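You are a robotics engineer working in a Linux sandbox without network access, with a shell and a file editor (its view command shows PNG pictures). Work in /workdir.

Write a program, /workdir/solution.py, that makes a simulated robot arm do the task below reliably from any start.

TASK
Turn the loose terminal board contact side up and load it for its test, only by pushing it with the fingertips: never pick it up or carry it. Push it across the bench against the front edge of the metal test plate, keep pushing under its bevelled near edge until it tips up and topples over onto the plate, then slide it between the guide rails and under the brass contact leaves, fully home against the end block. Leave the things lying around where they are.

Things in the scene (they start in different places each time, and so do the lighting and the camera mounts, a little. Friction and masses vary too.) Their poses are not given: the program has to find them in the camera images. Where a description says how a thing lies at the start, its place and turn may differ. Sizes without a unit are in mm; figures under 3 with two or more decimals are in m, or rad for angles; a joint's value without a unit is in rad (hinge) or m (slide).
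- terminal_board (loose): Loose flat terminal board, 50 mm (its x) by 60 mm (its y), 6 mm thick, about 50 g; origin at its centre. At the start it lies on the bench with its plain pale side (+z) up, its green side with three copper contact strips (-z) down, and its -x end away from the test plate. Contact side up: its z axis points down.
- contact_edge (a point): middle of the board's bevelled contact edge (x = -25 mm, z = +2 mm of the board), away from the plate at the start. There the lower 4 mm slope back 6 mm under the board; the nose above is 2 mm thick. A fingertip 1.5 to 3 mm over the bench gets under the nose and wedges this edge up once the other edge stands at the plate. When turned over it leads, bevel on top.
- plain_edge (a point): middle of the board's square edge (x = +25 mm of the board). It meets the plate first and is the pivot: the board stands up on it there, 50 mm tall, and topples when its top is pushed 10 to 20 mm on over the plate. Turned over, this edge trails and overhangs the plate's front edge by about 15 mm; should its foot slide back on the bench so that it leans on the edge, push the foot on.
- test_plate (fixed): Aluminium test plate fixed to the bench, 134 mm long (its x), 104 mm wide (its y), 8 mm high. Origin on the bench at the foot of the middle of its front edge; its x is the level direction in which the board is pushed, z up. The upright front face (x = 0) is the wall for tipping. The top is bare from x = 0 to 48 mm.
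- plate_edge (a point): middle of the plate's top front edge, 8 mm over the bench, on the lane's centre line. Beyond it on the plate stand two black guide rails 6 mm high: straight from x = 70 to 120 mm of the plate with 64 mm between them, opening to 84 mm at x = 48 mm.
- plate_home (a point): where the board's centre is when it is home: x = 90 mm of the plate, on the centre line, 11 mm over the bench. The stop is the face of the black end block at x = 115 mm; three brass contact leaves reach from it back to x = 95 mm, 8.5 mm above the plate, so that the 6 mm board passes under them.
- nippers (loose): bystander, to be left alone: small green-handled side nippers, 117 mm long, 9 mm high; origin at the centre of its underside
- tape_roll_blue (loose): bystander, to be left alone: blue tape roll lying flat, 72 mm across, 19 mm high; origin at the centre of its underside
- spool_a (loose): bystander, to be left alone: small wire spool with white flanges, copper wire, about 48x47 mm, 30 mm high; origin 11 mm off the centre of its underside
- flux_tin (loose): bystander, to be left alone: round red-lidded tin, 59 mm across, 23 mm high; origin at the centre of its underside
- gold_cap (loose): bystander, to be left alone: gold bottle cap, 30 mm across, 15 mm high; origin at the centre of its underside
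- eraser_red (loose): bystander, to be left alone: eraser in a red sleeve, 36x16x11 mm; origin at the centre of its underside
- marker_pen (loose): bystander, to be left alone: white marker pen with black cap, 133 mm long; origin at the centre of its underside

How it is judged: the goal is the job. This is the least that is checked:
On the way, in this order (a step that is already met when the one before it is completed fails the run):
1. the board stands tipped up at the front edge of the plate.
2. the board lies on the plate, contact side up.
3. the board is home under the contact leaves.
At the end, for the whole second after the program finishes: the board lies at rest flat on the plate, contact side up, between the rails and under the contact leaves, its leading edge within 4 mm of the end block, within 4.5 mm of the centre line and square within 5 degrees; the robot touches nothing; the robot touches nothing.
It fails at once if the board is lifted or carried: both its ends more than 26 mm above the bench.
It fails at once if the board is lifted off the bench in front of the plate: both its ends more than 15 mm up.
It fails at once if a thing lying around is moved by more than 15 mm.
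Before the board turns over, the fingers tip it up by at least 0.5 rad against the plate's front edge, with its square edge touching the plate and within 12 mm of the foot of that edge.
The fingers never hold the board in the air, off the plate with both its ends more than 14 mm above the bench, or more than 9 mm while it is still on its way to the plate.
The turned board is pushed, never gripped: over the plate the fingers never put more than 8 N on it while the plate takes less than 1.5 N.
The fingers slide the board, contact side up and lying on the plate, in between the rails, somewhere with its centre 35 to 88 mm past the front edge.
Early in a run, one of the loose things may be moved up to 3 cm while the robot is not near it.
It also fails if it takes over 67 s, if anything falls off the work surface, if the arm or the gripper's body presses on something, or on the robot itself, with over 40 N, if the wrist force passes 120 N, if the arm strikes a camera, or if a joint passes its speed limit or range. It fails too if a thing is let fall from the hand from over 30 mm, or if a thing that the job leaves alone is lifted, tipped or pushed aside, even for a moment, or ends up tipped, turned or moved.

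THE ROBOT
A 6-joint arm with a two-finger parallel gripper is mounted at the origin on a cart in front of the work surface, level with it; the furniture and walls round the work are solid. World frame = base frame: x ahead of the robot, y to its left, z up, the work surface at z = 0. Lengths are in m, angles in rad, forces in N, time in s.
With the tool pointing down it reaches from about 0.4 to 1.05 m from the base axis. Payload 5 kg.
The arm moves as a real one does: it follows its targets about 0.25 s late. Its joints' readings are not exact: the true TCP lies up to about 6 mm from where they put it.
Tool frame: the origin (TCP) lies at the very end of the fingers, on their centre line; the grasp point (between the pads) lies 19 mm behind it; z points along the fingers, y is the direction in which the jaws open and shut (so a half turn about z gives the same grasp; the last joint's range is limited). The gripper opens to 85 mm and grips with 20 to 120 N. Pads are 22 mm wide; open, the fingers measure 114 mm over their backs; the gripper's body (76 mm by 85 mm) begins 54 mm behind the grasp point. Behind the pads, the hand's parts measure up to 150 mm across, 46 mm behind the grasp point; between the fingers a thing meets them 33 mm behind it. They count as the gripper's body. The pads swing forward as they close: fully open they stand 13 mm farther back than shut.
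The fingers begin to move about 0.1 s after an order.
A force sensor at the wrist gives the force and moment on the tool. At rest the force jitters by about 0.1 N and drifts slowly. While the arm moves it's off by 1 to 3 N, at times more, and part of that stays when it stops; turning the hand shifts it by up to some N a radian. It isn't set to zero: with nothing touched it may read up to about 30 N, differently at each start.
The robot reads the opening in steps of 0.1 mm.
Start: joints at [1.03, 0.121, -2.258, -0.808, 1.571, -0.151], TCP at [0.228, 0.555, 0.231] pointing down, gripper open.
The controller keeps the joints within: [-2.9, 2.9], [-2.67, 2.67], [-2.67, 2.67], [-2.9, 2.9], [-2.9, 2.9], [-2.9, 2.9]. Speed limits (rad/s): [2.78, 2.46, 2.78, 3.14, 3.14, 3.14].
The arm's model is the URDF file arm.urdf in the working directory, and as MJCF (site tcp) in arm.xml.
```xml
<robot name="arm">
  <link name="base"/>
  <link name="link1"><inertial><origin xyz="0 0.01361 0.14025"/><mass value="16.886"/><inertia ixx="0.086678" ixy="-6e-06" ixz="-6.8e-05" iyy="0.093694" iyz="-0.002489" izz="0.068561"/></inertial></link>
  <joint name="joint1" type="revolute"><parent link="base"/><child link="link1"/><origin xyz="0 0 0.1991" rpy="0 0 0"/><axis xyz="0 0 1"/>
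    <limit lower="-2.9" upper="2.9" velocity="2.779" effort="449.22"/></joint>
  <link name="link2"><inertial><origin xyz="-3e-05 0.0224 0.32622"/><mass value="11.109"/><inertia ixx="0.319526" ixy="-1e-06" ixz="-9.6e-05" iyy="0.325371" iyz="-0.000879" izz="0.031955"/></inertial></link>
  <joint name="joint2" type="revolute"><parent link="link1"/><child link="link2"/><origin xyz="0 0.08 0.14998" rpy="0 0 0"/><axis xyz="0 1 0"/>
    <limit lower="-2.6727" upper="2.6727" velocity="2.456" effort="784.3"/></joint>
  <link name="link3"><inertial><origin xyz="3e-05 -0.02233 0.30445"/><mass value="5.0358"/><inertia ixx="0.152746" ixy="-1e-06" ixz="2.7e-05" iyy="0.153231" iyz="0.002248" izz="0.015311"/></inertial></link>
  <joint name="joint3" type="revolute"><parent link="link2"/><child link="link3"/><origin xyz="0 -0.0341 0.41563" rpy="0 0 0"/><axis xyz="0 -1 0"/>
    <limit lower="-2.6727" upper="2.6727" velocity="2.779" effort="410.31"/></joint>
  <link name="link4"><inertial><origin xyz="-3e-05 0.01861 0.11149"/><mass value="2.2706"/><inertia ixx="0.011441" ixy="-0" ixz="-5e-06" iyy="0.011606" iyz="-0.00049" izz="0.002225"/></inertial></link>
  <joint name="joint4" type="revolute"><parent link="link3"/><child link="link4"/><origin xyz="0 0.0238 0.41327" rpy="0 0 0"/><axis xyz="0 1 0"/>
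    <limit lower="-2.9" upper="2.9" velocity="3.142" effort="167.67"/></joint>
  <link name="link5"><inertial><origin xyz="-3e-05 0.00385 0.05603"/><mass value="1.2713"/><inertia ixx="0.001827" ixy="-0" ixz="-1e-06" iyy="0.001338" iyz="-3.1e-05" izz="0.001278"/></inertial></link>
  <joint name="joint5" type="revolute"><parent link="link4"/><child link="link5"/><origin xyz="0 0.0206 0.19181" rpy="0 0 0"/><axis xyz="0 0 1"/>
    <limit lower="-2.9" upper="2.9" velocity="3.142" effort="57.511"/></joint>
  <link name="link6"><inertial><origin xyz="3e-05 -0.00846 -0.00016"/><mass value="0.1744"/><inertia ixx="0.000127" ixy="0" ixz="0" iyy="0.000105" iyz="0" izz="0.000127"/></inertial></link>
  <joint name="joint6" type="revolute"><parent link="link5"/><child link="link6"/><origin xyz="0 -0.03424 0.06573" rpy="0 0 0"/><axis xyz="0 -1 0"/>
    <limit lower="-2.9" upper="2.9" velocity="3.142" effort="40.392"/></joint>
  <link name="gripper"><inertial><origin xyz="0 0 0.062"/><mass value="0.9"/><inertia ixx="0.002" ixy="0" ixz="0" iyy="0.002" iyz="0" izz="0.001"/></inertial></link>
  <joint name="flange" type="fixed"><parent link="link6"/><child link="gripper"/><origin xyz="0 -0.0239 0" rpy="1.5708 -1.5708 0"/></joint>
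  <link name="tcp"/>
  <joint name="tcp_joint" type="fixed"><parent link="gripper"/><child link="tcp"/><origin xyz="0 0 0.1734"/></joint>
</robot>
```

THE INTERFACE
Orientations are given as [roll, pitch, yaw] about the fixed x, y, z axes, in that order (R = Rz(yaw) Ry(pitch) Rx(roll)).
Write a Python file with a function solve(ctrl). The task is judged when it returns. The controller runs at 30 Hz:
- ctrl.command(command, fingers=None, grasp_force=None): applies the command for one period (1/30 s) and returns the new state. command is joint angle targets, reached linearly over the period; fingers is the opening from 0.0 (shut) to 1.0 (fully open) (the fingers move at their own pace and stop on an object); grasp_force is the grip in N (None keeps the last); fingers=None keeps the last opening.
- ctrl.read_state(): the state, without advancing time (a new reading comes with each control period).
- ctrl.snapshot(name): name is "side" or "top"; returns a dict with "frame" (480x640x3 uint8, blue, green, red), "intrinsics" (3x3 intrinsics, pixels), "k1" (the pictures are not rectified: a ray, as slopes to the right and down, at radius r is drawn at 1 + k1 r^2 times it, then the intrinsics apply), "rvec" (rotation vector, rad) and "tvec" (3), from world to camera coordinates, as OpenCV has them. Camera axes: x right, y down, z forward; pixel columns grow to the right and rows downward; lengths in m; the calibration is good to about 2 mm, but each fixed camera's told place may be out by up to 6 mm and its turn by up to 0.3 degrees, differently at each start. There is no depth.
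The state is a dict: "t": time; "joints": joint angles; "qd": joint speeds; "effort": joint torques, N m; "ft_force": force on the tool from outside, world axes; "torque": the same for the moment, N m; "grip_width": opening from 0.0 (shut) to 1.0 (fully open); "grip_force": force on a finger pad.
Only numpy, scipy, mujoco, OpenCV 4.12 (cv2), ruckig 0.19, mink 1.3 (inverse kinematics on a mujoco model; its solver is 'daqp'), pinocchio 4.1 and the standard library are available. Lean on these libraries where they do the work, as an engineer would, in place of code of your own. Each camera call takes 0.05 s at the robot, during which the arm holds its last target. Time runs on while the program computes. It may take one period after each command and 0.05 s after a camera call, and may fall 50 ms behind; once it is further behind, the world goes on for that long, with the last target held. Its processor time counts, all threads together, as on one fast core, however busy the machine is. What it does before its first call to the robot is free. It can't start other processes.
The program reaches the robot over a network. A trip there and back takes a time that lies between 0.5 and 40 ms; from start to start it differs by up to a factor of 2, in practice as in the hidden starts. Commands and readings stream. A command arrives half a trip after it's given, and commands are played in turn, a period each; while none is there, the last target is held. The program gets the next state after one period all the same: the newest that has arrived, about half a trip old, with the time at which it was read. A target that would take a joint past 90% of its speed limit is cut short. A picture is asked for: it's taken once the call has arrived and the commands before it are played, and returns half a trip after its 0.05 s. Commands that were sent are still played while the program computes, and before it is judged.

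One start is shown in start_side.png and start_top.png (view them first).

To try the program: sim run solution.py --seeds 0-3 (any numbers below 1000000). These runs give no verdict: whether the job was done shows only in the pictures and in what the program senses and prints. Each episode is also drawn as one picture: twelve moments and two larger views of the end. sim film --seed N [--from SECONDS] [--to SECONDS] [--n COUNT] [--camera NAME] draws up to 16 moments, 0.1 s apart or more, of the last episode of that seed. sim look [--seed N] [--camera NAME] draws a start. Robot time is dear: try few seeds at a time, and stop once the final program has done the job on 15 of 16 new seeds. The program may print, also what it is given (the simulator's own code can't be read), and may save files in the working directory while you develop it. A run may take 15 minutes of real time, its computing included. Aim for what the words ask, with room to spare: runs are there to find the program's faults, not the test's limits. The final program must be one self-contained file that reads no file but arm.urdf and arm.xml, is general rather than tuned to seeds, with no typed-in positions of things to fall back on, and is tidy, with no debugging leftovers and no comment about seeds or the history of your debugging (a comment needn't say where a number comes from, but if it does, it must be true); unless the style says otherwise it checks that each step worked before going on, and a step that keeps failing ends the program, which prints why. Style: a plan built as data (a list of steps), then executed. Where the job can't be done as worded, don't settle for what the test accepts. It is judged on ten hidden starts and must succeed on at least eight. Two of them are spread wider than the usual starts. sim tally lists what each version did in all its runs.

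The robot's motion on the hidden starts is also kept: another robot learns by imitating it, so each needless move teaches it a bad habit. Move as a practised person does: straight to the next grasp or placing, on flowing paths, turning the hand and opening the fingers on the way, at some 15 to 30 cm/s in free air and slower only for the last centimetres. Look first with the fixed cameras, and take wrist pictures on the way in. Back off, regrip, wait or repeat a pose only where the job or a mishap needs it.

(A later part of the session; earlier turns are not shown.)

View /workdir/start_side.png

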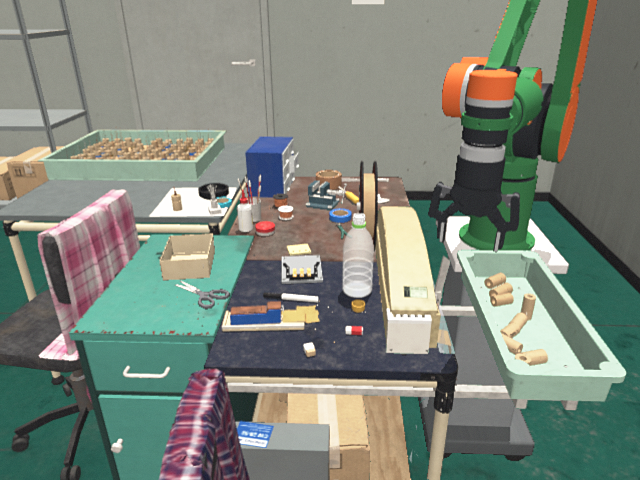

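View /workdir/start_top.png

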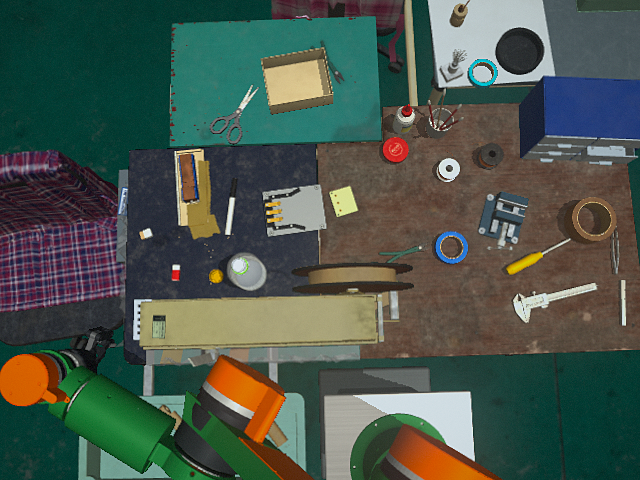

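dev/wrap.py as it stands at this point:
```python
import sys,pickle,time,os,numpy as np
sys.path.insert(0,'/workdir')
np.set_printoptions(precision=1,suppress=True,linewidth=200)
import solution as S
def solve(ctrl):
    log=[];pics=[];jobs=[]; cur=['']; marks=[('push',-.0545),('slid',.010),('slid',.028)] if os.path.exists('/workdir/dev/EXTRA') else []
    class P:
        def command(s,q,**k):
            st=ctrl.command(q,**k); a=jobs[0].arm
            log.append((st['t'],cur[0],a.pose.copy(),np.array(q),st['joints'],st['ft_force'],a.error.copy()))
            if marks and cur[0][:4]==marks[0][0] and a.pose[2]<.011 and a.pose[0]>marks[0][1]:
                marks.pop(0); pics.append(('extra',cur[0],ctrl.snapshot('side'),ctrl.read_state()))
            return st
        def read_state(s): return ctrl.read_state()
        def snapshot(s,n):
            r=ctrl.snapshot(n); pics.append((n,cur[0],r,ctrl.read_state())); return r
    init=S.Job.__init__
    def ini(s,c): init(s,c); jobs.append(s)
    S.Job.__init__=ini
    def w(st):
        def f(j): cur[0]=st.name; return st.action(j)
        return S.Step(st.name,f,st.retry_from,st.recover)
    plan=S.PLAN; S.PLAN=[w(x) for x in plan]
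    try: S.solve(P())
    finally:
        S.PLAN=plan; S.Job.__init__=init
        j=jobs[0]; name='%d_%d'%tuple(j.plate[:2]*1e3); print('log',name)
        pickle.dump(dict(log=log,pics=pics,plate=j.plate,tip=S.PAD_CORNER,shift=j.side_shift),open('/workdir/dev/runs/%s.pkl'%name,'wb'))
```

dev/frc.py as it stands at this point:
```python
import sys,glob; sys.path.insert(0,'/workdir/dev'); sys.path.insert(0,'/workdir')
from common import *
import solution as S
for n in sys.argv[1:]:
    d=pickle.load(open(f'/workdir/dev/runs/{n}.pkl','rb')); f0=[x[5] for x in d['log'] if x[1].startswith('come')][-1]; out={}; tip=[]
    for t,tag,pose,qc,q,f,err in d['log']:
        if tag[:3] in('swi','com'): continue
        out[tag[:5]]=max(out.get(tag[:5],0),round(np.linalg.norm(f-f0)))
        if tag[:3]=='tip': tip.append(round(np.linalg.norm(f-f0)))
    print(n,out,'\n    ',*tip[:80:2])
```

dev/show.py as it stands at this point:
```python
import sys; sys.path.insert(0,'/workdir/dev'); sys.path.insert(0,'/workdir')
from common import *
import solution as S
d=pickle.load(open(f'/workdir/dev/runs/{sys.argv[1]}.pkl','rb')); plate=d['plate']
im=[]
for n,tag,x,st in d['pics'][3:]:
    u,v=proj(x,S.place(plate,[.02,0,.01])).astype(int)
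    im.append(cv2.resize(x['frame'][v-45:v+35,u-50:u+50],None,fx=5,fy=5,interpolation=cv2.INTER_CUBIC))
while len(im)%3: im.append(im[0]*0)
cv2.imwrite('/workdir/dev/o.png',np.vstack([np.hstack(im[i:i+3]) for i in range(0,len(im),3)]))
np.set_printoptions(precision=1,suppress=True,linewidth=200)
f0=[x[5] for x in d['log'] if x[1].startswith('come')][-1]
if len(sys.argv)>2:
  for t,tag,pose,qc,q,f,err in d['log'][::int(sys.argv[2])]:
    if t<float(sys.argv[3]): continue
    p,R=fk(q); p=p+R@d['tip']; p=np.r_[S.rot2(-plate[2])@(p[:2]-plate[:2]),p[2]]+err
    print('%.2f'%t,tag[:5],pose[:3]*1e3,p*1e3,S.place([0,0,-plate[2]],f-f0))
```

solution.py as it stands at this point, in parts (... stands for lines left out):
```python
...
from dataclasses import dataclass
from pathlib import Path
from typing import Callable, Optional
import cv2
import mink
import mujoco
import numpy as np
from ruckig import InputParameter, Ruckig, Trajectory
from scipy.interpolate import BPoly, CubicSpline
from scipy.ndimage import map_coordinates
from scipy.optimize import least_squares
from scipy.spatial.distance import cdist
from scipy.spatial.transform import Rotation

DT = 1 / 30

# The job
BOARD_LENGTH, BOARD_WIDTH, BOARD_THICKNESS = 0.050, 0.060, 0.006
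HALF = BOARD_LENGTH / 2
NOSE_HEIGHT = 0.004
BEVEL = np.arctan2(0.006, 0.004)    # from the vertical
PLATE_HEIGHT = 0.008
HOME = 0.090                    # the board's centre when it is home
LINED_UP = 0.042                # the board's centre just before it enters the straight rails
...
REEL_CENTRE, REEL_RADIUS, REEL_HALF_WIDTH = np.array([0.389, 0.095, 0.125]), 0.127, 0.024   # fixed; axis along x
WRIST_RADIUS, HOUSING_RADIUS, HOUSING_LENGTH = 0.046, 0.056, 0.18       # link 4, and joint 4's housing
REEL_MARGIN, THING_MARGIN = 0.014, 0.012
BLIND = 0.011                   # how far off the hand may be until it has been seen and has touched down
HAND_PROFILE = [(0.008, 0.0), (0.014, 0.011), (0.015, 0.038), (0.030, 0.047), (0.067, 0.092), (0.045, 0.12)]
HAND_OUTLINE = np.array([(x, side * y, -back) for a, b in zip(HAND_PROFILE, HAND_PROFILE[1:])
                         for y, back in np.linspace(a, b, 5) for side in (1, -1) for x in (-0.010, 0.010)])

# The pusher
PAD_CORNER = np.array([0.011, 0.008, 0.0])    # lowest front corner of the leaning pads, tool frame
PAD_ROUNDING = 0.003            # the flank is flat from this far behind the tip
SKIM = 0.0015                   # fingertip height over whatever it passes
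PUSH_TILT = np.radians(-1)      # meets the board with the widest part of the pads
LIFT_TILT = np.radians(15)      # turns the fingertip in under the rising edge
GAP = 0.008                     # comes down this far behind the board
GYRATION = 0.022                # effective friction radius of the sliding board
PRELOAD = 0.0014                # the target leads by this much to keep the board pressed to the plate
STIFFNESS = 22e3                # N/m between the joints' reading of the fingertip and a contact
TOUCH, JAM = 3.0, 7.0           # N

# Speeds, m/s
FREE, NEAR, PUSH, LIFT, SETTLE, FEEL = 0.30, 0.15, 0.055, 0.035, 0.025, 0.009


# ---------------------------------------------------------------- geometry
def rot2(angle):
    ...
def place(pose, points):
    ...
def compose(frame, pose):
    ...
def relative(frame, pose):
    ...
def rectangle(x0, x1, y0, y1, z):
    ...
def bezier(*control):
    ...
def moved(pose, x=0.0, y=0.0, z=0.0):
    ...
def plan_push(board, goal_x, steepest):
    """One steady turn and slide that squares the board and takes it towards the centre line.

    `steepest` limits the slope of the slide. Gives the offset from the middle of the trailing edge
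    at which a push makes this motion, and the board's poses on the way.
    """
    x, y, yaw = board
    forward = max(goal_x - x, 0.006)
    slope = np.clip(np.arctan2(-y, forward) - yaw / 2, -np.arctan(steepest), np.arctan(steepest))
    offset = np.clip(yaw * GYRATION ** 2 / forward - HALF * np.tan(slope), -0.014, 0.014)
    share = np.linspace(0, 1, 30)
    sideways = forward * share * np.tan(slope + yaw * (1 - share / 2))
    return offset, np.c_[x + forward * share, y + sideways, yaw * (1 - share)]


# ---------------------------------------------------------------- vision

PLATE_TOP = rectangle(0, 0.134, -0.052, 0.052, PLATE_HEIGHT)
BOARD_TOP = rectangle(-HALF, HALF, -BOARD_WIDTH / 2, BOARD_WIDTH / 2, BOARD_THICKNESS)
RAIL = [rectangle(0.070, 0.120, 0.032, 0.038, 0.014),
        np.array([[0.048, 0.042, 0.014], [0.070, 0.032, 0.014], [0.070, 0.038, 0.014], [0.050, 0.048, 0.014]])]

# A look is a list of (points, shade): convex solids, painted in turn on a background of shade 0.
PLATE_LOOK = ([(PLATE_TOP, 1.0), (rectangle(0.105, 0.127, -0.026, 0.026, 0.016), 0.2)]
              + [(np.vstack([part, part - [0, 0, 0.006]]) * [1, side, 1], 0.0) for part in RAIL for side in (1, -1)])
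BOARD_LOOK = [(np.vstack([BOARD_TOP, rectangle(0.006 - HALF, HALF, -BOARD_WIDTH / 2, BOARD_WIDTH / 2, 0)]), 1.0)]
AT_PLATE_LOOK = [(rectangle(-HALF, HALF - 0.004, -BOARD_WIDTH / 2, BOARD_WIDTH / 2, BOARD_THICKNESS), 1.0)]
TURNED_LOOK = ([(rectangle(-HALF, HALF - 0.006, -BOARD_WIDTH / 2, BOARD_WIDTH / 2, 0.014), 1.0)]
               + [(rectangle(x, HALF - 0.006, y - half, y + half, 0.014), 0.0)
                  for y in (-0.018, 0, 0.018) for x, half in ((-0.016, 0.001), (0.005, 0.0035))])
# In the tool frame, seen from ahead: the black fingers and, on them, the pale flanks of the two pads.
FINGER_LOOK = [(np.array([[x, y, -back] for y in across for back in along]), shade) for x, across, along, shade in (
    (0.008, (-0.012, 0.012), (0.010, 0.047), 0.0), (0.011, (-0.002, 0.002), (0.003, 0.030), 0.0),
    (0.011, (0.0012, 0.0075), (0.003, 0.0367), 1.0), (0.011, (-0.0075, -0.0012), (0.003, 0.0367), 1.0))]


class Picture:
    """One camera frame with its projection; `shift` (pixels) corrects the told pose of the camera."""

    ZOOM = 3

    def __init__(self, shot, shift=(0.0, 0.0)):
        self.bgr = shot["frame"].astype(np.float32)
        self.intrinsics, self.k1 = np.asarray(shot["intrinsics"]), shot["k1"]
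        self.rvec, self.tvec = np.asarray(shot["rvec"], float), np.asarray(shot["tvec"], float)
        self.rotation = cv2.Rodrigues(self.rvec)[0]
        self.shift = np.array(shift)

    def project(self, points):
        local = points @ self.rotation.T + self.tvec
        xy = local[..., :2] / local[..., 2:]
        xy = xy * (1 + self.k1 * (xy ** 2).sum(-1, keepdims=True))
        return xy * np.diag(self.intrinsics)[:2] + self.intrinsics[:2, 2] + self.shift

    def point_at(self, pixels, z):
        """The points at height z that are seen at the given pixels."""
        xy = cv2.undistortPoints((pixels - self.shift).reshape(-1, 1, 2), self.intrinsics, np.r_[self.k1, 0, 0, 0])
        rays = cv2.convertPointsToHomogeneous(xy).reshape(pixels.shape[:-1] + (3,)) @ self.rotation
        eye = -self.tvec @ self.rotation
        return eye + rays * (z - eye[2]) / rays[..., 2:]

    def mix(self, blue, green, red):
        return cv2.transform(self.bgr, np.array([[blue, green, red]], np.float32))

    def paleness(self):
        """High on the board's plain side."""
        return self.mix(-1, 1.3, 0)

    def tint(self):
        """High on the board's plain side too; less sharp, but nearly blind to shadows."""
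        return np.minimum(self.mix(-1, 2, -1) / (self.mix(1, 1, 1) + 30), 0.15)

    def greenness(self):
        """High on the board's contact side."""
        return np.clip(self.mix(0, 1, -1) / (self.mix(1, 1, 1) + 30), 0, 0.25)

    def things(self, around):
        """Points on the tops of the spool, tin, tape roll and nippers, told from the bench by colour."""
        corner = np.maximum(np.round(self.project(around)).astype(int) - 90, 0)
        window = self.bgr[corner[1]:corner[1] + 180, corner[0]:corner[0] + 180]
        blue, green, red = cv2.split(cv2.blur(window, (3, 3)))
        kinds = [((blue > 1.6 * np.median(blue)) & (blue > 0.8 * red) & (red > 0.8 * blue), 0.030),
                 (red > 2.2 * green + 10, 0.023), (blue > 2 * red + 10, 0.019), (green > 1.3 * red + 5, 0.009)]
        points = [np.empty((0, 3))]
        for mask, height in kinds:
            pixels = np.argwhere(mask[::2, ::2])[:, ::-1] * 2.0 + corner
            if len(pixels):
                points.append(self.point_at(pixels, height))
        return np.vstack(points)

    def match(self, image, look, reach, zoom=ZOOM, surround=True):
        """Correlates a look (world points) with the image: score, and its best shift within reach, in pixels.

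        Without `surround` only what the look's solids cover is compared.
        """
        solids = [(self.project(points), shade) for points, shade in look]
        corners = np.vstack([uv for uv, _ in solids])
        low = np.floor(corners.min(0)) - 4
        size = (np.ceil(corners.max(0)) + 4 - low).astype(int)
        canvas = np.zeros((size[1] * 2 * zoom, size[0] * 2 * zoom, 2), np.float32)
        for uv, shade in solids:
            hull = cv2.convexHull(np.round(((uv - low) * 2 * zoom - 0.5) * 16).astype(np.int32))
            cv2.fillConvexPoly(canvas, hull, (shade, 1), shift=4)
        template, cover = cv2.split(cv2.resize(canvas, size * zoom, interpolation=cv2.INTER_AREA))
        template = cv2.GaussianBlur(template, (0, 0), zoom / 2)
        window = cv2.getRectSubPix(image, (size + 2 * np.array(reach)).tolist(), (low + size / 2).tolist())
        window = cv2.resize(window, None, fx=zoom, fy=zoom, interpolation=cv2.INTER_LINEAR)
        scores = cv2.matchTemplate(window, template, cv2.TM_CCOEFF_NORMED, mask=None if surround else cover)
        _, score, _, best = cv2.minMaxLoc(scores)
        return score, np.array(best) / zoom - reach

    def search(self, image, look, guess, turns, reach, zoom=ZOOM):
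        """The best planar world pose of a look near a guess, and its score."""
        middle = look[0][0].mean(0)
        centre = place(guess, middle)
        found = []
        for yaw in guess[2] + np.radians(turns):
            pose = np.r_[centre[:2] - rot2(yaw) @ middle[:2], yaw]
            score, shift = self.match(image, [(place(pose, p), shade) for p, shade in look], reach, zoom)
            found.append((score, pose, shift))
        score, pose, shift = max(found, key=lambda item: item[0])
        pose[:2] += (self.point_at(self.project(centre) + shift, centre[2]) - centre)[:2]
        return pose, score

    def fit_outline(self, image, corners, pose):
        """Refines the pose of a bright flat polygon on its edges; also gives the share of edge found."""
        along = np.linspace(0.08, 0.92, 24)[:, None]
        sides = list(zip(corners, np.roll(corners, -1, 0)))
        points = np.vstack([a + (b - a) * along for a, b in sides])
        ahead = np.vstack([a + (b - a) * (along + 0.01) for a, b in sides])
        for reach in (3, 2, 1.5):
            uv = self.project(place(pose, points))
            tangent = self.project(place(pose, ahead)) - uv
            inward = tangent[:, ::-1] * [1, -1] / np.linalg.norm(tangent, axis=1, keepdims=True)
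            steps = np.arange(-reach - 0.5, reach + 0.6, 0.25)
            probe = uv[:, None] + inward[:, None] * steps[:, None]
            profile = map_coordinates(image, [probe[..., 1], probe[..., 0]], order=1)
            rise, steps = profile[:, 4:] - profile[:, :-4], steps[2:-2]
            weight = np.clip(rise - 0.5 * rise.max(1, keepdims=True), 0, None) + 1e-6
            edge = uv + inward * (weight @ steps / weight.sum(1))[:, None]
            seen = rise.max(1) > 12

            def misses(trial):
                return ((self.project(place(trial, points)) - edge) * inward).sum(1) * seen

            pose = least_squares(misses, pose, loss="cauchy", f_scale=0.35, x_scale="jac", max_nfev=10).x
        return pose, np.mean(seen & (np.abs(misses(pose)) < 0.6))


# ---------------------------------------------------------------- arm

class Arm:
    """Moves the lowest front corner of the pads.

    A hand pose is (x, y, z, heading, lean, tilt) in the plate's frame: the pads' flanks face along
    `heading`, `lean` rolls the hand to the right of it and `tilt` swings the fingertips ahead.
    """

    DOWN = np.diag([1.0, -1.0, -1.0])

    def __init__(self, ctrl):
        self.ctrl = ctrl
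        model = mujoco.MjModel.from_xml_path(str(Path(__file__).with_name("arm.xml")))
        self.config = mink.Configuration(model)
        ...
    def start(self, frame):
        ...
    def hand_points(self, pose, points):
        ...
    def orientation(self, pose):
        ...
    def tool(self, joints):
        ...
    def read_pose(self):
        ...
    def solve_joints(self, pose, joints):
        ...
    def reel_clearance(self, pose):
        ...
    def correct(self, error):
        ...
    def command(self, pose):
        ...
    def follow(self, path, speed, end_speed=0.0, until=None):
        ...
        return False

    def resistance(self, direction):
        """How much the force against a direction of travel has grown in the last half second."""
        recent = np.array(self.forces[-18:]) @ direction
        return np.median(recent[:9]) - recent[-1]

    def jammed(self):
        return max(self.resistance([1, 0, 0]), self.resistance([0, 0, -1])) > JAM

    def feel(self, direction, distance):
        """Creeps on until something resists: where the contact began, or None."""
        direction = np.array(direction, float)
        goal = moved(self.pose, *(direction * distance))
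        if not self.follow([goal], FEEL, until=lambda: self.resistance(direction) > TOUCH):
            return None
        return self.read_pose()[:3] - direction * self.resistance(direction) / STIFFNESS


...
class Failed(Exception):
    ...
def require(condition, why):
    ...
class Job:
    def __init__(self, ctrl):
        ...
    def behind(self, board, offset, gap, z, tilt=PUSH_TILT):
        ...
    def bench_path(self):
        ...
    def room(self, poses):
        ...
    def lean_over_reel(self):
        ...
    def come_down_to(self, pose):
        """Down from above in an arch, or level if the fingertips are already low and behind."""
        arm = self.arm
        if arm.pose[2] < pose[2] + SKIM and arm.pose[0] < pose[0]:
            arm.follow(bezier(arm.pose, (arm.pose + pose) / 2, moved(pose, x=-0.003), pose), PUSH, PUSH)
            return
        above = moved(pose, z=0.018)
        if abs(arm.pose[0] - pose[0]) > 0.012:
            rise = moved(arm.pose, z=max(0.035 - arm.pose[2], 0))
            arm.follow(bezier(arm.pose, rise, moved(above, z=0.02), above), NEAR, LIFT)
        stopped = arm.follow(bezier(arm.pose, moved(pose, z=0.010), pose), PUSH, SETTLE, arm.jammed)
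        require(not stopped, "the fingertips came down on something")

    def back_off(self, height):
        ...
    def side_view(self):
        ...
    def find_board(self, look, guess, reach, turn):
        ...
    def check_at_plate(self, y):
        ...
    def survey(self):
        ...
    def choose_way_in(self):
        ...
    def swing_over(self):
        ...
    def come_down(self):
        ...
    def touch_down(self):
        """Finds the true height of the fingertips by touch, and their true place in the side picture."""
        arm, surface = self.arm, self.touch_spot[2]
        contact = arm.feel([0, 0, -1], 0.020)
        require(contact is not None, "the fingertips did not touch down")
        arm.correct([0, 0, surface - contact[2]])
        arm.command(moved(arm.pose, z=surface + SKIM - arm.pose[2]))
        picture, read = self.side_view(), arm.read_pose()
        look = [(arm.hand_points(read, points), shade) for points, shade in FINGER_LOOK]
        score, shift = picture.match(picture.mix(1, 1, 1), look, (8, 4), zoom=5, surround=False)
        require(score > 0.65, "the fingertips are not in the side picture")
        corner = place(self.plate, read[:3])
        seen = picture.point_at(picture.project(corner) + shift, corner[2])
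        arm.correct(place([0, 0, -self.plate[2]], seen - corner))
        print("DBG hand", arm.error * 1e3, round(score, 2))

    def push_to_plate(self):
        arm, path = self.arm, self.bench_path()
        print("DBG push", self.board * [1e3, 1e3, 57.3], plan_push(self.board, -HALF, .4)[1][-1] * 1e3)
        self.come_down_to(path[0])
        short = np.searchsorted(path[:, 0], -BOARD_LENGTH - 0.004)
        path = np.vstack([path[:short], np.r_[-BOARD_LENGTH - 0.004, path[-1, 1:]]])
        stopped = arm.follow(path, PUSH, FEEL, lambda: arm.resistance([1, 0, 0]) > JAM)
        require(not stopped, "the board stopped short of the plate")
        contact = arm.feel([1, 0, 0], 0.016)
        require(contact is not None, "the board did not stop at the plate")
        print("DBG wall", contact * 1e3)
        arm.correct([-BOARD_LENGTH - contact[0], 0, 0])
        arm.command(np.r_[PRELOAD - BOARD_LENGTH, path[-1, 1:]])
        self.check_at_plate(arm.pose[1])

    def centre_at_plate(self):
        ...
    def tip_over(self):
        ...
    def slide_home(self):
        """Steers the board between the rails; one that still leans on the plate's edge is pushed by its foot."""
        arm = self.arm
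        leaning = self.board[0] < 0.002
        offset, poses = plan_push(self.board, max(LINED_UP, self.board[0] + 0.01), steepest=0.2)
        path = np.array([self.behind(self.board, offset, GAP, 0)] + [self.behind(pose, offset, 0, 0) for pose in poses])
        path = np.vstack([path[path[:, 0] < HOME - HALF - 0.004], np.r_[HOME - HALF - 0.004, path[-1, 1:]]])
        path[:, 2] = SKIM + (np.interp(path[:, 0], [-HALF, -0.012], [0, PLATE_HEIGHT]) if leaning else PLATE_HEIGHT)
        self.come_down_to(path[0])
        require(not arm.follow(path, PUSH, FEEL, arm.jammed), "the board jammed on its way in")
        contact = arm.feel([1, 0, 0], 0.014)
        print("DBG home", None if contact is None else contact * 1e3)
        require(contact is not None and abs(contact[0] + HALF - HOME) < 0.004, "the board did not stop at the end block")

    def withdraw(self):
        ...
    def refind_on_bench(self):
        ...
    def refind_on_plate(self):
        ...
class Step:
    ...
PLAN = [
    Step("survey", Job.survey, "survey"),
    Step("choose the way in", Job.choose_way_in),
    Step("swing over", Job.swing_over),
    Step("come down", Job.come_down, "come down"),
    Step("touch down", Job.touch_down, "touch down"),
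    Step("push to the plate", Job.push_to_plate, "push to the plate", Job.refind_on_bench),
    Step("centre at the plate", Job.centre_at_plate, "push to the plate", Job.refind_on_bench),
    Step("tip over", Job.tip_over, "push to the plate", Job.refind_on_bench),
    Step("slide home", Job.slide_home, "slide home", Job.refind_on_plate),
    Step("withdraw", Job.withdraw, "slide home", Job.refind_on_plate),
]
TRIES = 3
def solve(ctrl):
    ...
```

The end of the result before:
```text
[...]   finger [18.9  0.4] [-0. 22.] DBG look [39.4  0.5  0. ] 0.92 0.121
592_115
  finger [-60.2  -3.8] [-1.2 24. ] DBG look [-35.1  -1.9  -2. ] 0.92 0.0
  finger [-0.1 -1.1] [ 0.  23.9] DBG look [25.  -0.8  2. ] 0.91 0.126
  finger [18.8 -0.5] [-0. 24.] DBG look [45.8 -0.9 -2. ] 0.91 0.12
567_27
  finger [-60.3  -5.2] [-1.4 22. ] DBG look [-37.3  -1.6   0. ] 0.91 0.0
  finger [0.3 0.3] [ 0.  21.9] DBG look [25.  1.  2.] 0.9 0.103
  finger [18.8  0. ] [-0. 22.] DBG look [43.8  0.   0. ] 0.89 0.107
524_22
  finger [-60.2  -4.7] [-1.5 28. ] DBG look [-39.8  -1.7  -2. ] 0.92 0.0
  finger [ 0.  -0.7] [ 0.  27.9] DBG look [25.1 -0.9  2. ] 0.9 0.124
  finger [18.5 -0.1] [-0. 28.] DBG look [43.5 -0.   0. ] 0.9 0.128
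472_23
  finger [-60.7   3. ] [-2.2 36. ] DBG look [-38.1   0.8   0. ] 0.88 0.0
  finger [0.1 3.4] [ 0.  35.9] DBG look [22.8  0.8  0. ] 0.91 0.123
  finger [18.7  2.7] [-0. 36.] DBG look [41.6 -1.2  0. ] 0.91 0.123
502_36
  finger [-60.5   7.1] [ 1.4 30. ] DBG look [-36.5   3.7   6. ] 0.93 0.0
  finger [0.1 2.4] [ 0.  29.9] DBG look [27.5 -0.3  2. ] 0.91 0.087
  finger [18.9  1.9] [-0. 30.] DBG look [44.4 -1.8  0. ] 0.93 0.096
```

```bash
cd /workdir; python3 - <<'E'
s=open('solution.py').read()
def rep(a,b):
    global s
    assert a in s,a
    s=s.replace(a,b)
rep("np.array([0.011, 0.008, 0.0])","np.array([0.011, 0.007, 0.0])")
rep('''        path[:, 2] = SKIM + (np''','''        path[:, 2] = PLATE_SKIM + (np''')
rep('''SKIM = 0.0015                   # fingertip height over whatever it passes''','''SKIM, PLATE_SKIM = 0.0015, 0.0012    # fingertip height over the bench, and over the plate''')
rep("TOUCH, JAM = 3.0, 7.0           # N","TOUCH, BUMP, JAM = 3.0, 7.0, 16.0    # N")
rep('''    def jammed(self):
        return max(self.resistance([1, 0, 0]), self.resistance([0, 0, -1])) > JAM
''','''    def meets(self, direction, force):
        """A condition for `follow`."""
        return lambda: self.resistance(direction) > force
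''')
rep("until=lambda: self.resistance(direction) > TOUCH","self.meets(direction, TOUCH)")
rep("[goal], FEEL, self.meets","[goal], FEEL, until=self.meets")
rep("PUSH, SETTLE, arm.jammed)","PUSH, SETTLE, arm.meets(DOWN, BUMP))")
rep("lambda: arm.resistance([1, 0, 0]) > JAM","arm.meets(AHEAD, BUMP)")
rep("PUSH, FEEL, arm.jammed)","PUSH, FEEL, arm.meets(AHEAD, JAM))")
rep("arm.feel([0, 0, -1],","arm.feel(DOWN,"); s=s.replace("arm.feel([1, 0, 0],","arm.feel(AHEAD,")
rep("        direction = np.array(direction, float)\n","")
s=s.replace("self.DOWN","self.UPRIGHT").replace("    DOWN = np.diag","    UPRIGHT = np.diag")
rep("DT = 1 / 30\n","DT = 1 / 30\nAHEAD, DOWN = np.array([1.0, 0.0, 0.0]), np.array([0.0, 0.0, -1.0])\n")
open('solution.py','w').write(s)
E
rm dev/EXTRA; cat > dev/go.sh <<'E'
cd /workdir; sim run ${2:-dev/wrap.py} --seeds $1 | grep -v drawn > dev/out.txt; sed 's/    DBG //; s/peaks (.*limit)//' dev/out.txt | awk '/^seed/{printf "\n"} {printf "%s | ",$0}' | sed 's/  */ /g; s/, 0.[0-9]* s of it while the program computed//; s/printed: | //'; echo; python3 dev/frc.py $(awk '$1=="log"{print $2}' dev/out.txt) | grep {
E
bash dev/go.sh 6,7,110,114,134,106,167,196
```

```text

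seed 6: ran (15.32 s) | : {'wrist_N': 20.54, 'joint_speed': 0.23} | way 12 [-1. 36.] [-90.1 5.2 0. ] | look [-43.7 0. -0.1] 0.86 0.0 | hand [-4.1 -4.1 2.6] 0.95 | push [-46.3 2. -4.1] [-25. 0. -0.] | wall [-51. 0.9 1.5] | look [-22.8 2. 0. ] 0.9 0.0 | look [9. 2. 0.] 0.91 0.126 | home [64. 2.6 9.2] | look [90.1 -0.9 0. ] 0.84 0.068 | The board is home, contact side up. | log 472_23 | 
seed 7: ran (16.09 s) | : {'wrist_N': 19.82, 'joint_speed': 0.23} | way 12 [-1. 30.] [-125.1 8.5 0. ] | look [-75.8 7.6 7.5] 0.96 0.0 | hand [ 1.7 -6.7 2.8] 0.95 | push [-80.6 6.7 7.5] [-25. 0. 0.] | wall [-48.5 6.2 1.5] | look [-19.3 2.4 0. ] 0.92 0.0 | look [11.4 1.9 0. ] 0.94 0.1 | home [64. 1.9 9.2] | look [92.4 -1.3 0. ] 0.83 0.053 | The board is home, contact side up. | log 502_36 | 
seed 110: ran (16.45 s) | : {'wrist_N': 27.83, 'joint_speed': 0.26} | way 11 [-22. 38.] [22. 0. 8.] | look [-46.5 -8.1 -6.1] 0.95 0.0 | hand [-5.8 4.8 2.4] 0.96 | push [-49. -7.1 -6.1] [-25. 0. -0.] | wall [-53. -10.4 1.7] | look [-25.2 -2.5 0. ] 0.96 0.0 | look [ 4.1 -0.5 0. ] 0.92 0.128 | home [64. 0.9 9.4] | look [85.7 -1.9 0. ] 0.84 0.068 | The board is home, contact side up. | log 461_-21 | 
seed 114: ran (17.12 s) | : {'wrist_N': 25.47, 'joint_speed': 0.25} | way 11 [-22. 26.] [22. 0. 8.] | look [-67.7 2.5 0.4] 0.94 0.0 | hand [-5.1 4.1 2.9] 0.94 | push [-65.1 2.3 0.4] [-25. 0. 0.] | wall [-49. 0.6 2. ] | look [-20.5 -2. 0. ] 0.88 0.0 | look [ 9.2 -1. 0. ] 0.94 0.126 | home [64. -0.8 9.2] | look [89.8 -1. 0. ] 0.87 0.079 | The board is home, contact side up. | log 553_-32 | 
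seed 134: ran (17.36 s) | : {'wrist_N': 19.46, 'joint_speed': 0.26} | way 4 [-22. 30.] [22. 0. 8.] | look [-82.9 5.7 1.5] 0.93 0.0 | hand [-8.9 -3.5 3.1] 0.96 | push [-80.3 5.5 3.5] [-25. 0. 0.] | wall [-48.7 3.4 1.9] | look [-20.5 -0.3 0. ] 0.94 0.0 | look [11.4 -0.5 0. ] 0.92 0.122 | home [64.2 -0. 9.2] | look [92.1 -1.1 0. ] 0.85 0.067 | The board is home, contact side up. | log 585_7 | 
seed 106: ran (15.97 s) | : {'wrist_N': 25.3, 'joint_speed': 0.21} | way 12 [-1. 22.] [22. 0. 8.] | look [-46.8 -5.2 -7.3] 0.97 0.0 | hand [-8.5 -1.2 3.3] 0.93 | push [-46.7 -6.2 -7.3] [-25. 0. -0.] | wall [-53.4 -12.5 1.6] | look [-23.9 -0.7 0. ] 0.96 0.0 | look [ 6.9 -0.1 0. ] 0.94 0.111 | home [64.3 -0.7 9.2] | look [90.1 -0.9 0. ] 0.86 0.077 | The board is home, contact side up. | log 639_113 | 
seed 167: ran (16.12 s) | : {'wrist_N': 24.65, 'joint_speed': 0.2} | way 12 [-1. 26.] [22. 0. 8.] | look [-53.2 -1.8 6.9] 0.93 0.0 | hand [-6.5 -9. 2.8] 0.94 | push [-55.6 -2.4 6.9] [-25. 0. 0.] | wall [-52.9 1.3 1.5] | look [-22. -1. 0.] 0.86 0.0 | look [ 9. -1. 0.] 0.93 0.12 | home [64.1 -0.9 9.2] | look [90.2 -0.9 0. ] 0.82 0.065 | The board is home, contact side up. | log 530_21 | 
seed 196: ran (16.42 s) | : {'wrist_N': 20.0, 'joint_speed': 0.27} | way 12 [-1. 36.] [-134.2 -10.7 0. ] | look [-87.4 -8.6 -1.1] 0.97 0.0 | hand [-9.6 -5.2 3.2] 0.95 | push [-90.1 -9. -3.1] [-25. 0. -0.] | wall [-50.8 -3.5 1.5] | look [-21.3 0.9 0. ] 0.95 0.0 | look [11.2 0.3 0. ] 0.89 0.116 | home [64.1 1.4 9.2] | look [90.3 0.9 0. ] 0.84 0.072 | The board is home, contact side up. | log 504_-1 | 8 run | 
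472_23 {'touch': 12, 'push ': 23, 'tip o': 15, 'slide': 4, 'withd': 12} 
502_36 {'touch': 11, 'push ': 22, 'tip o': 14, 'slide': 4, 'withd': 10} 
461_-21 {'touch': 16, 'push ': 32, 'tip o': 17, 'slide': 4, 'withd': 11} 
553_-32 {'touch': 15, 'push ': 28, 'tip o': 19, 'slide': 3, 'withd': 11} 
585_7 {'touch': 9, 'push ': 20, 'tip o': 18, 'slide': 5, 'withd': 11} 
639_113 {'touch': 14, 'push ': 27, 'tip o': 13, 'slide': 6, 'withd': 12} 
530_21 {'touch': 13, 'push ': 28, 'tip o': 16, 'slide': 3, 'withd': 11} 
504_-1 {'touch': 8, 'push ': 17, 'tip o': 21, 'slide': 3, 'withd': 11}
```

```bash
cd /workdir; sim tally | tail -5; ls -t pics | head -8; cp pics/$(ls -t pics | grep _110 | head -1) dev/f.png; python3 dev/show.py 461_-21 2 3.5 | head -75
```

View /workdir/dev/f.png

```text
version 7, dev/probe2.py: 1 runs, on seeds 0; peak wrist force 32 N, highest fall 0 mm, largest shift of a thing to be left alone 0 mm
version 8, dev/wrap.py: 8 runs, on seeds 2-5; peak wrist force 106 N, highest fall 3 mm, largest shift of a thing to be left alone 0 mm
version 9, dev/probe3.py: 1 runs, on seeds 4; peak wrist force 27 N, highest fall 0 mm, largest shift of a thing to be left alone 0 mm
version 10, dev/wrap.py: 14 runs, on seeds 2-7,106,110,114,134,167,196; peak wrist force 28 N, highest fall 3 mm, largest shift of a thing to be left alone 0 mm
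The program as it stands hasn't run.
film_40_196.png
film_40_167.png
film_40_134.png
film_40_114.png
film_40_110.png
film_40_106.png
film_40_7.png
film_40_6.png
3.58 come  [22.   0.  49.6] [ 31.7 -10.6  72.6] [0.4 0.9 1. ]
3.64 come  [22.   0.  42.8] [27.6 -6.8 65. ] [-0.7  0.5  1.2]
3.71 come  [22.  0. 36.] [25.1 -4.5 59.2] [0.1 0.1 0.1]
3.77 come  [22.   0.  29.3] [23.7 -3.9 54.2] [-0.2 -0.9  1.3]
3.84 come  [22.   0.  23.7] [23.  -3.8 48.8] [-1.1 -0.5  2.2]
3.91 come  [22.   0.  19.5] [22.7 -3.3 42.5] [-0.2  0.2  1.3]
3.98 come  [22.   0.  16.7] [22.6 -2.3 35.5] [ 0.4 -2.8  1.7]
4.04 come  [22.   0.  15.3] [22.6 -0.9 28.8] [ 0.4 -0.8  0.2]
4.11 touch [22.   0.  14.7] [22.6  0.3 23.3] [ 0.9 -0.7  0.1]
4.17 touch [22.   0.  14.1] [22.6  0.9 19.4] [ 0.6 -0.8  1.3]
4.24 touch [22.   0.  13.5] [22.4  0.8 17.3] [-0.2 -0.2  0.3]
4.31 touch [22.   0.  12.9] [22.2  0.2 16.3] [-0.1 -0.7  1.3]
4.38 touch [22.   0.  12.3] [22.  -0.5 16. ] [-0.3 -0.3  1.4]
4.44 touch [22.   0.  11.7] [21.9 -1.  15.6] [-0.  -0.3  1.7]
4.51 touch [22.   0.  11.1] [21.9 -1.1 14.9] [ 0.2 -0.5  1. ]
4.58 touch [22.   0.  10.5] [21.9 -0.9 14. ] [ 0.  -0.7  1.4]
4.64 touch [22.   0.   9.9] [21.9 -0.5 12.9] [-0.1 -0.6  1.5]
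4.71 touch [22.   0.   9.3] [22.  -0.2 11.9] [ 0.2 -0.7  0.8]
4.78 touch [22.   0.   8.7] [22.  -0.1 11.1] [-0.2 -0.8  0.9]
4.84 touch [22.   0.   8.1] [22.   0.  10.4] [ 0.4 -1.   0.9]
4.91 touch [22.   0.   7.5] [22.  -0.   9.8] [ 0.3 -0.8  1.3]
4.97 touch [22.   0.   6.9] [22.  -0.1  9.2] [ 0.  -0.8  1.1]
5.04 touch [22.   0.   6.3] [22.  -0.1  8.6] [-0.4 -0.8  1.4]
5.11 touch [22.   0.   5.7] [22.  -0.1  8. ] [-0.3 -1.1  0.9]
5.17 touch [22.   0.   5.1] [22.  -0.1  7.4] [-0.  -0.8  1.2]
5.24 touch [22.   0.   4.5] [22.  -0.   6.8] [-0.1 -1.2  1.7]
5.31 touch [22.   0.   3.9] [22.  -0.   6.2] [-0.2 -0.7  1.3]
5.38 touch [22.   0.   3.3] [22.  -0.   5.5] [-0.3 -0.9  2.2]
5.44 touch [22.  -0.1  9.5] [22.  -0.1  7.4] [ 0.5  0.  16.1]
5.57 push  [16.2  4.7  9.8] [16.2  4.5  7.1] [ 2.1  1.6 29.2]
5.63 push  [16.   4.7 11.4] [16.2  4.6  7.4] [ 1.1 -0.8 18.2]
5.70 push  [14.6  4.5 14.9] [16.3  4.9  7.9] [-0.1 -2.3  3.6]
5.77 push  [10.8  3.8 19.1] [16.2  5.3  8.7] [-0.3 -0.9  0.7]
5.83 push  [ 4.3  2.6 23.1] [15.7  5.8 10.1] [-0.4 -0.4  0.8]
5.90 push  [-4.4  1.  26.4] [14.   6.1 12.5] [-0.2  0.1  0.9]
5.97 push  [-13.8  -0.7  28.9] [10.6  6.  15.9] [ 0.8  0.2 -0.7]
6.03 push  [-23.5  -2.5  30.5] [ 5.3  4.5 19.9] [ 0.5 -0.3  0.8]
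6.10 push  [-33.2  -4.2  31.5] [-1.7  2.  24. ] [1.3 0.3 0.5]
6.17 push  [-43.  -6.  32.] [-9.9 -0.6 27.3] [ 0.9 -1.4  0.9]
6.23 push  [-52.7  -7.8  31.8] [-18.6  -2.6  29.6] [-1.  -0.3  0.1]
6.30 push  [-62.4  -9.5  30.8] [-27.6  -4.3  31.2] [0.8 0.1 1.6]
6.37 push  [-71.  -11.1  29.1] [-37.   -6.   32.2] [-2.1  1.1  2.1]
6.43 push  [-77.4 -12.2  26.5] [-46.4  -7.8  32.6] [ 0.8 -0.1  3.3]
6.50 push  [-81.3 -13.   23.5] [-55.6  -9.5  32.2] [ 0.1 -2.2  1.4]
6.57 push  [-82.7 -13.2  20.7] [-63.8 -11.1  31. ] [-2.  -1.2  0.7]
6.63 push  [-82.9 -13.2  18.3] [-70.5 -12.1  28.8] [-0.4 -1.8  1.3]
6.70 push  [-82.9 -13.2  15.3] [-75.1 -12.4  25.8] [-0.5 -0.6  0.7]
6.77 push  [-82.9 -13.2  11.6] [-78.1 -12.5  22.5] [-0.4 -0.3  0.6]
6.83 push  [-82.9 -13.2   7.9] [-79.8 -12.3  19.4] [-0.   0.3  1.4]
6.90 push  [-82.9 -13.2   4.7] [-80.8 -12.4  16.4] [-0.2 -0.4  1.8]
6.97 push  [-82.9 -13.2   2.4] [-81.5 -12.7  13.5] [ 0.1 -0.5  2.4]
7.03 push  [-82.  -13.3   1.5] [-81.9 -13.   10.5] [-0.2 -0.6  1.7]
7.10 push  [-79.7 -13.6   1.5] [-82.2 -13.    7.5] [ 0.2 -1.4  0.6]
7.17 push  [-76.4 -13.9   1.5] [-82.2 -12.7   4.8] [-0.3 -1.1  1.1]
7.23 push  [-73.2 -13.9   1.5] [-81.8 -12.4   3. ] [-0.7 -0.6  1.1]
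7.30 push  [-70.2 -13.5   1.5] [-80.5 -12.6   2.2] [-1.1 -0.6  1. ]
7.37 push  [-67.3 -13.    1.5] [-77.9 -13.7   2. ] [-0.7 -0.3  0.8]
7.43 push  [-64.3 -12.6   1.5] [-75.  -15.3   2.1] [-0.4 -0.7  0.4]
7.50 push  [-61.4 -12.    1.5] [-71.9 -15.6   2.1] [-0.4 -2.1  0.3]
7.57 push  [-58.5 -11.5   1.5] [-68.8 -15.    2. ] [-0.9 -0.7  1.7]
7.63 push  [-55.7 -10.9   1.5] [-65.9 -14.2   2. ] [-0.8 -0.9  1.3]
7.70 push  [-54.2 -10.4   1.5] [-63.1 -13.5   2. ] [-0.6 -0.7  1.8]
7.77 push  [-54.1  -9.9   1.5] [-60.4 -13.    2.1] [-0.7 -0.2  1.4]
7.83 push  [-54.   -9.7   1.5] [-58.2 -12.6   2.1] [-0.4 -1.4  1.2]
7.90 push  [-53.4  -9.7   1.5] [-56.7 -12.4   2.2] [ 0.  -1.4  1.2]
7.97 push  [-52.8  -9.7   1.5] [-55.9 -12.4   2.4] [-0.4 -1.1  1.2]
8.03 push  [-52.2  -9.7   1.5] [-55.3 -12.2   2.4] [-0.7 -1.2  1. ]
8.10 push  [-51.6  -9.7   1.5] [-54.6 -11.7   2.2] [-0.3 -1.1  1.8]
8.17 push  [-51.   -9.7   1.5] [-53.7 -11.1   2. ] [-0.3 -1.6  1.7]
8.23 push  [-50.4  -9.7   1.5] [-52.9 -10.6   1.7] [-3.5 -1.9  2.3]
8.30 push  [-48.6  -9.7   1.5] [-49.7 -10.4   1.7] [-7.2 -2.8  2.9]
8.43 tip o [-48.6  -9.7   1.7] [-49.4 -10.4   1.8] [-9.7 -2.   1.2]
8.49 tip o [-48.6  -9.7   2.7] [-49.3 -10.4   1.9] [-10.1  -2.    1.2]
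8.56 tip o [-48.5  -9.7   4.5] [-49.3 -10.3   1.9] [-11.4  -3.    1.4]
8.62 tip o [-48.3  -9.7   6.7] [-49.2 -10.    2.1] [-12.4  -3.5   1.1]
Exception ignored on flushing sys.stdout:
BrokenPipeError: [Errno 32] Broken pipe
```

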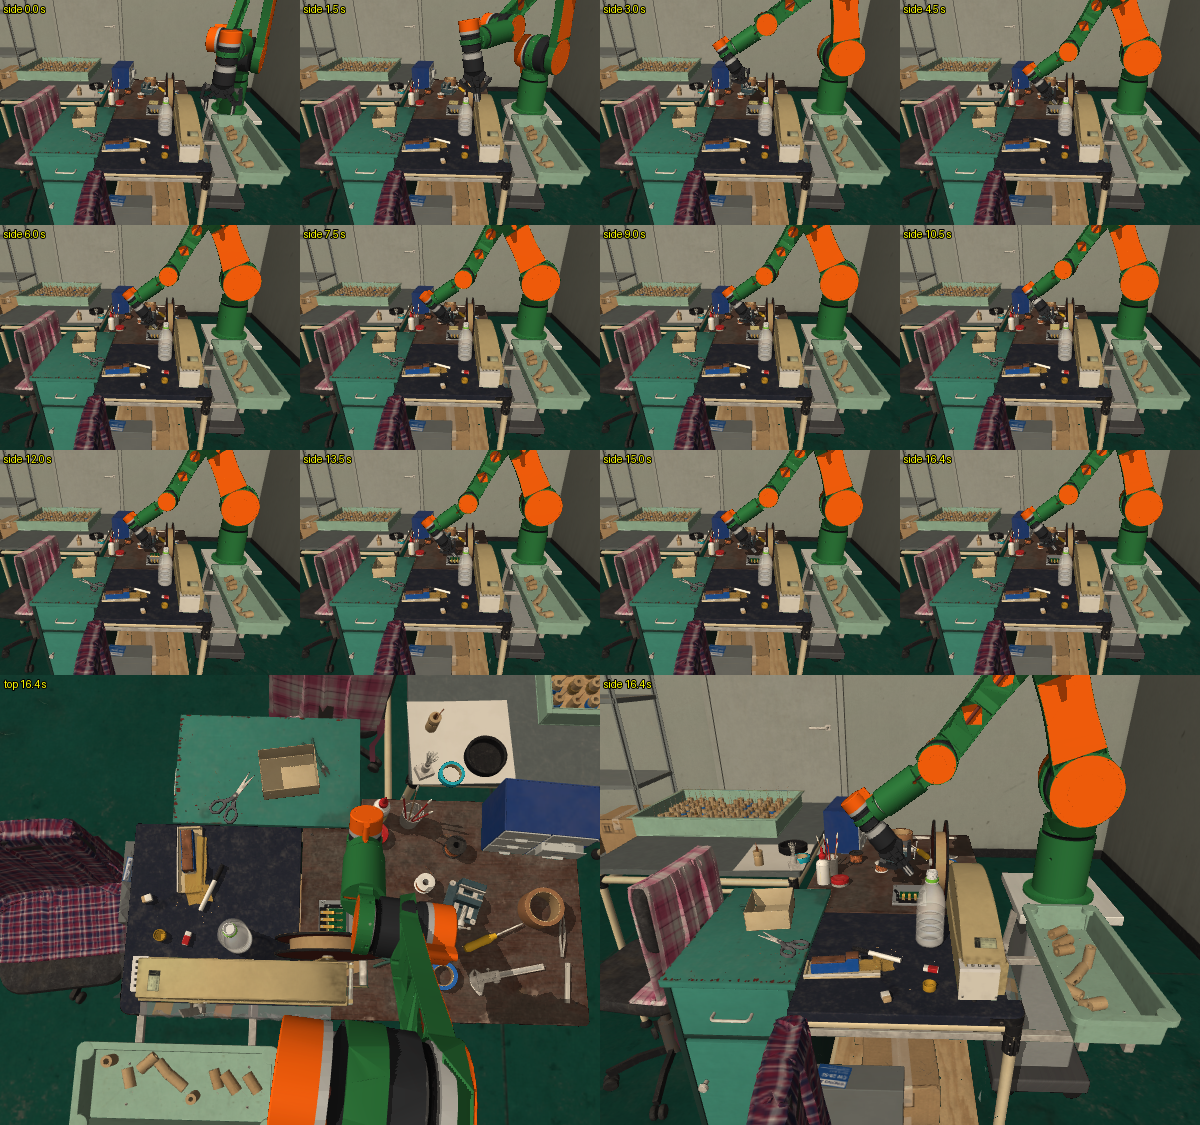

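```bash
cd /workdir; cat > dev/watch.py <<'E'
import sys; sys.path.insert(0,'/workdir')
import numpy as np, cv2, solution as S
def solve(ctrl):
    q=ctrl.read_state()['joints']; prev=None
    for k in range(9):
        p=S.Picture(ctrl.snapshot('top')); im=cv2.blur(p.bgr,(3,3))
        if prev is not None:
            m=np.abs(im-prev).max(2)>35; m[340:]=0
            if m.sum()>15: print('t %.1f'%ctrl.read_state()['t'],m.sum(),p.point_at(np.argwhere(m).mean(0)[::-1].copy(),0).round(3))
        prev=im
        for _ in range(16): ctrl.command(q)
E
sim run dev/watch.py --seeds 20-29 | grep -v "drawn\|peaks"
```

```text
seed 20: ran (6.68 s)
seed 21: ran (6.65 s)
seed 22: ran (6.67 s)
seed 23: ran (6.67 s)
seed 24: ran (6.66 s)
seed 25: ran (6.65 s)
seed 26: ran (6.66 s)
seed 27: ran (6.66 s)
seed 28: ran (6.65 s)
seed 29: ran (6.67 s)
10 run
```

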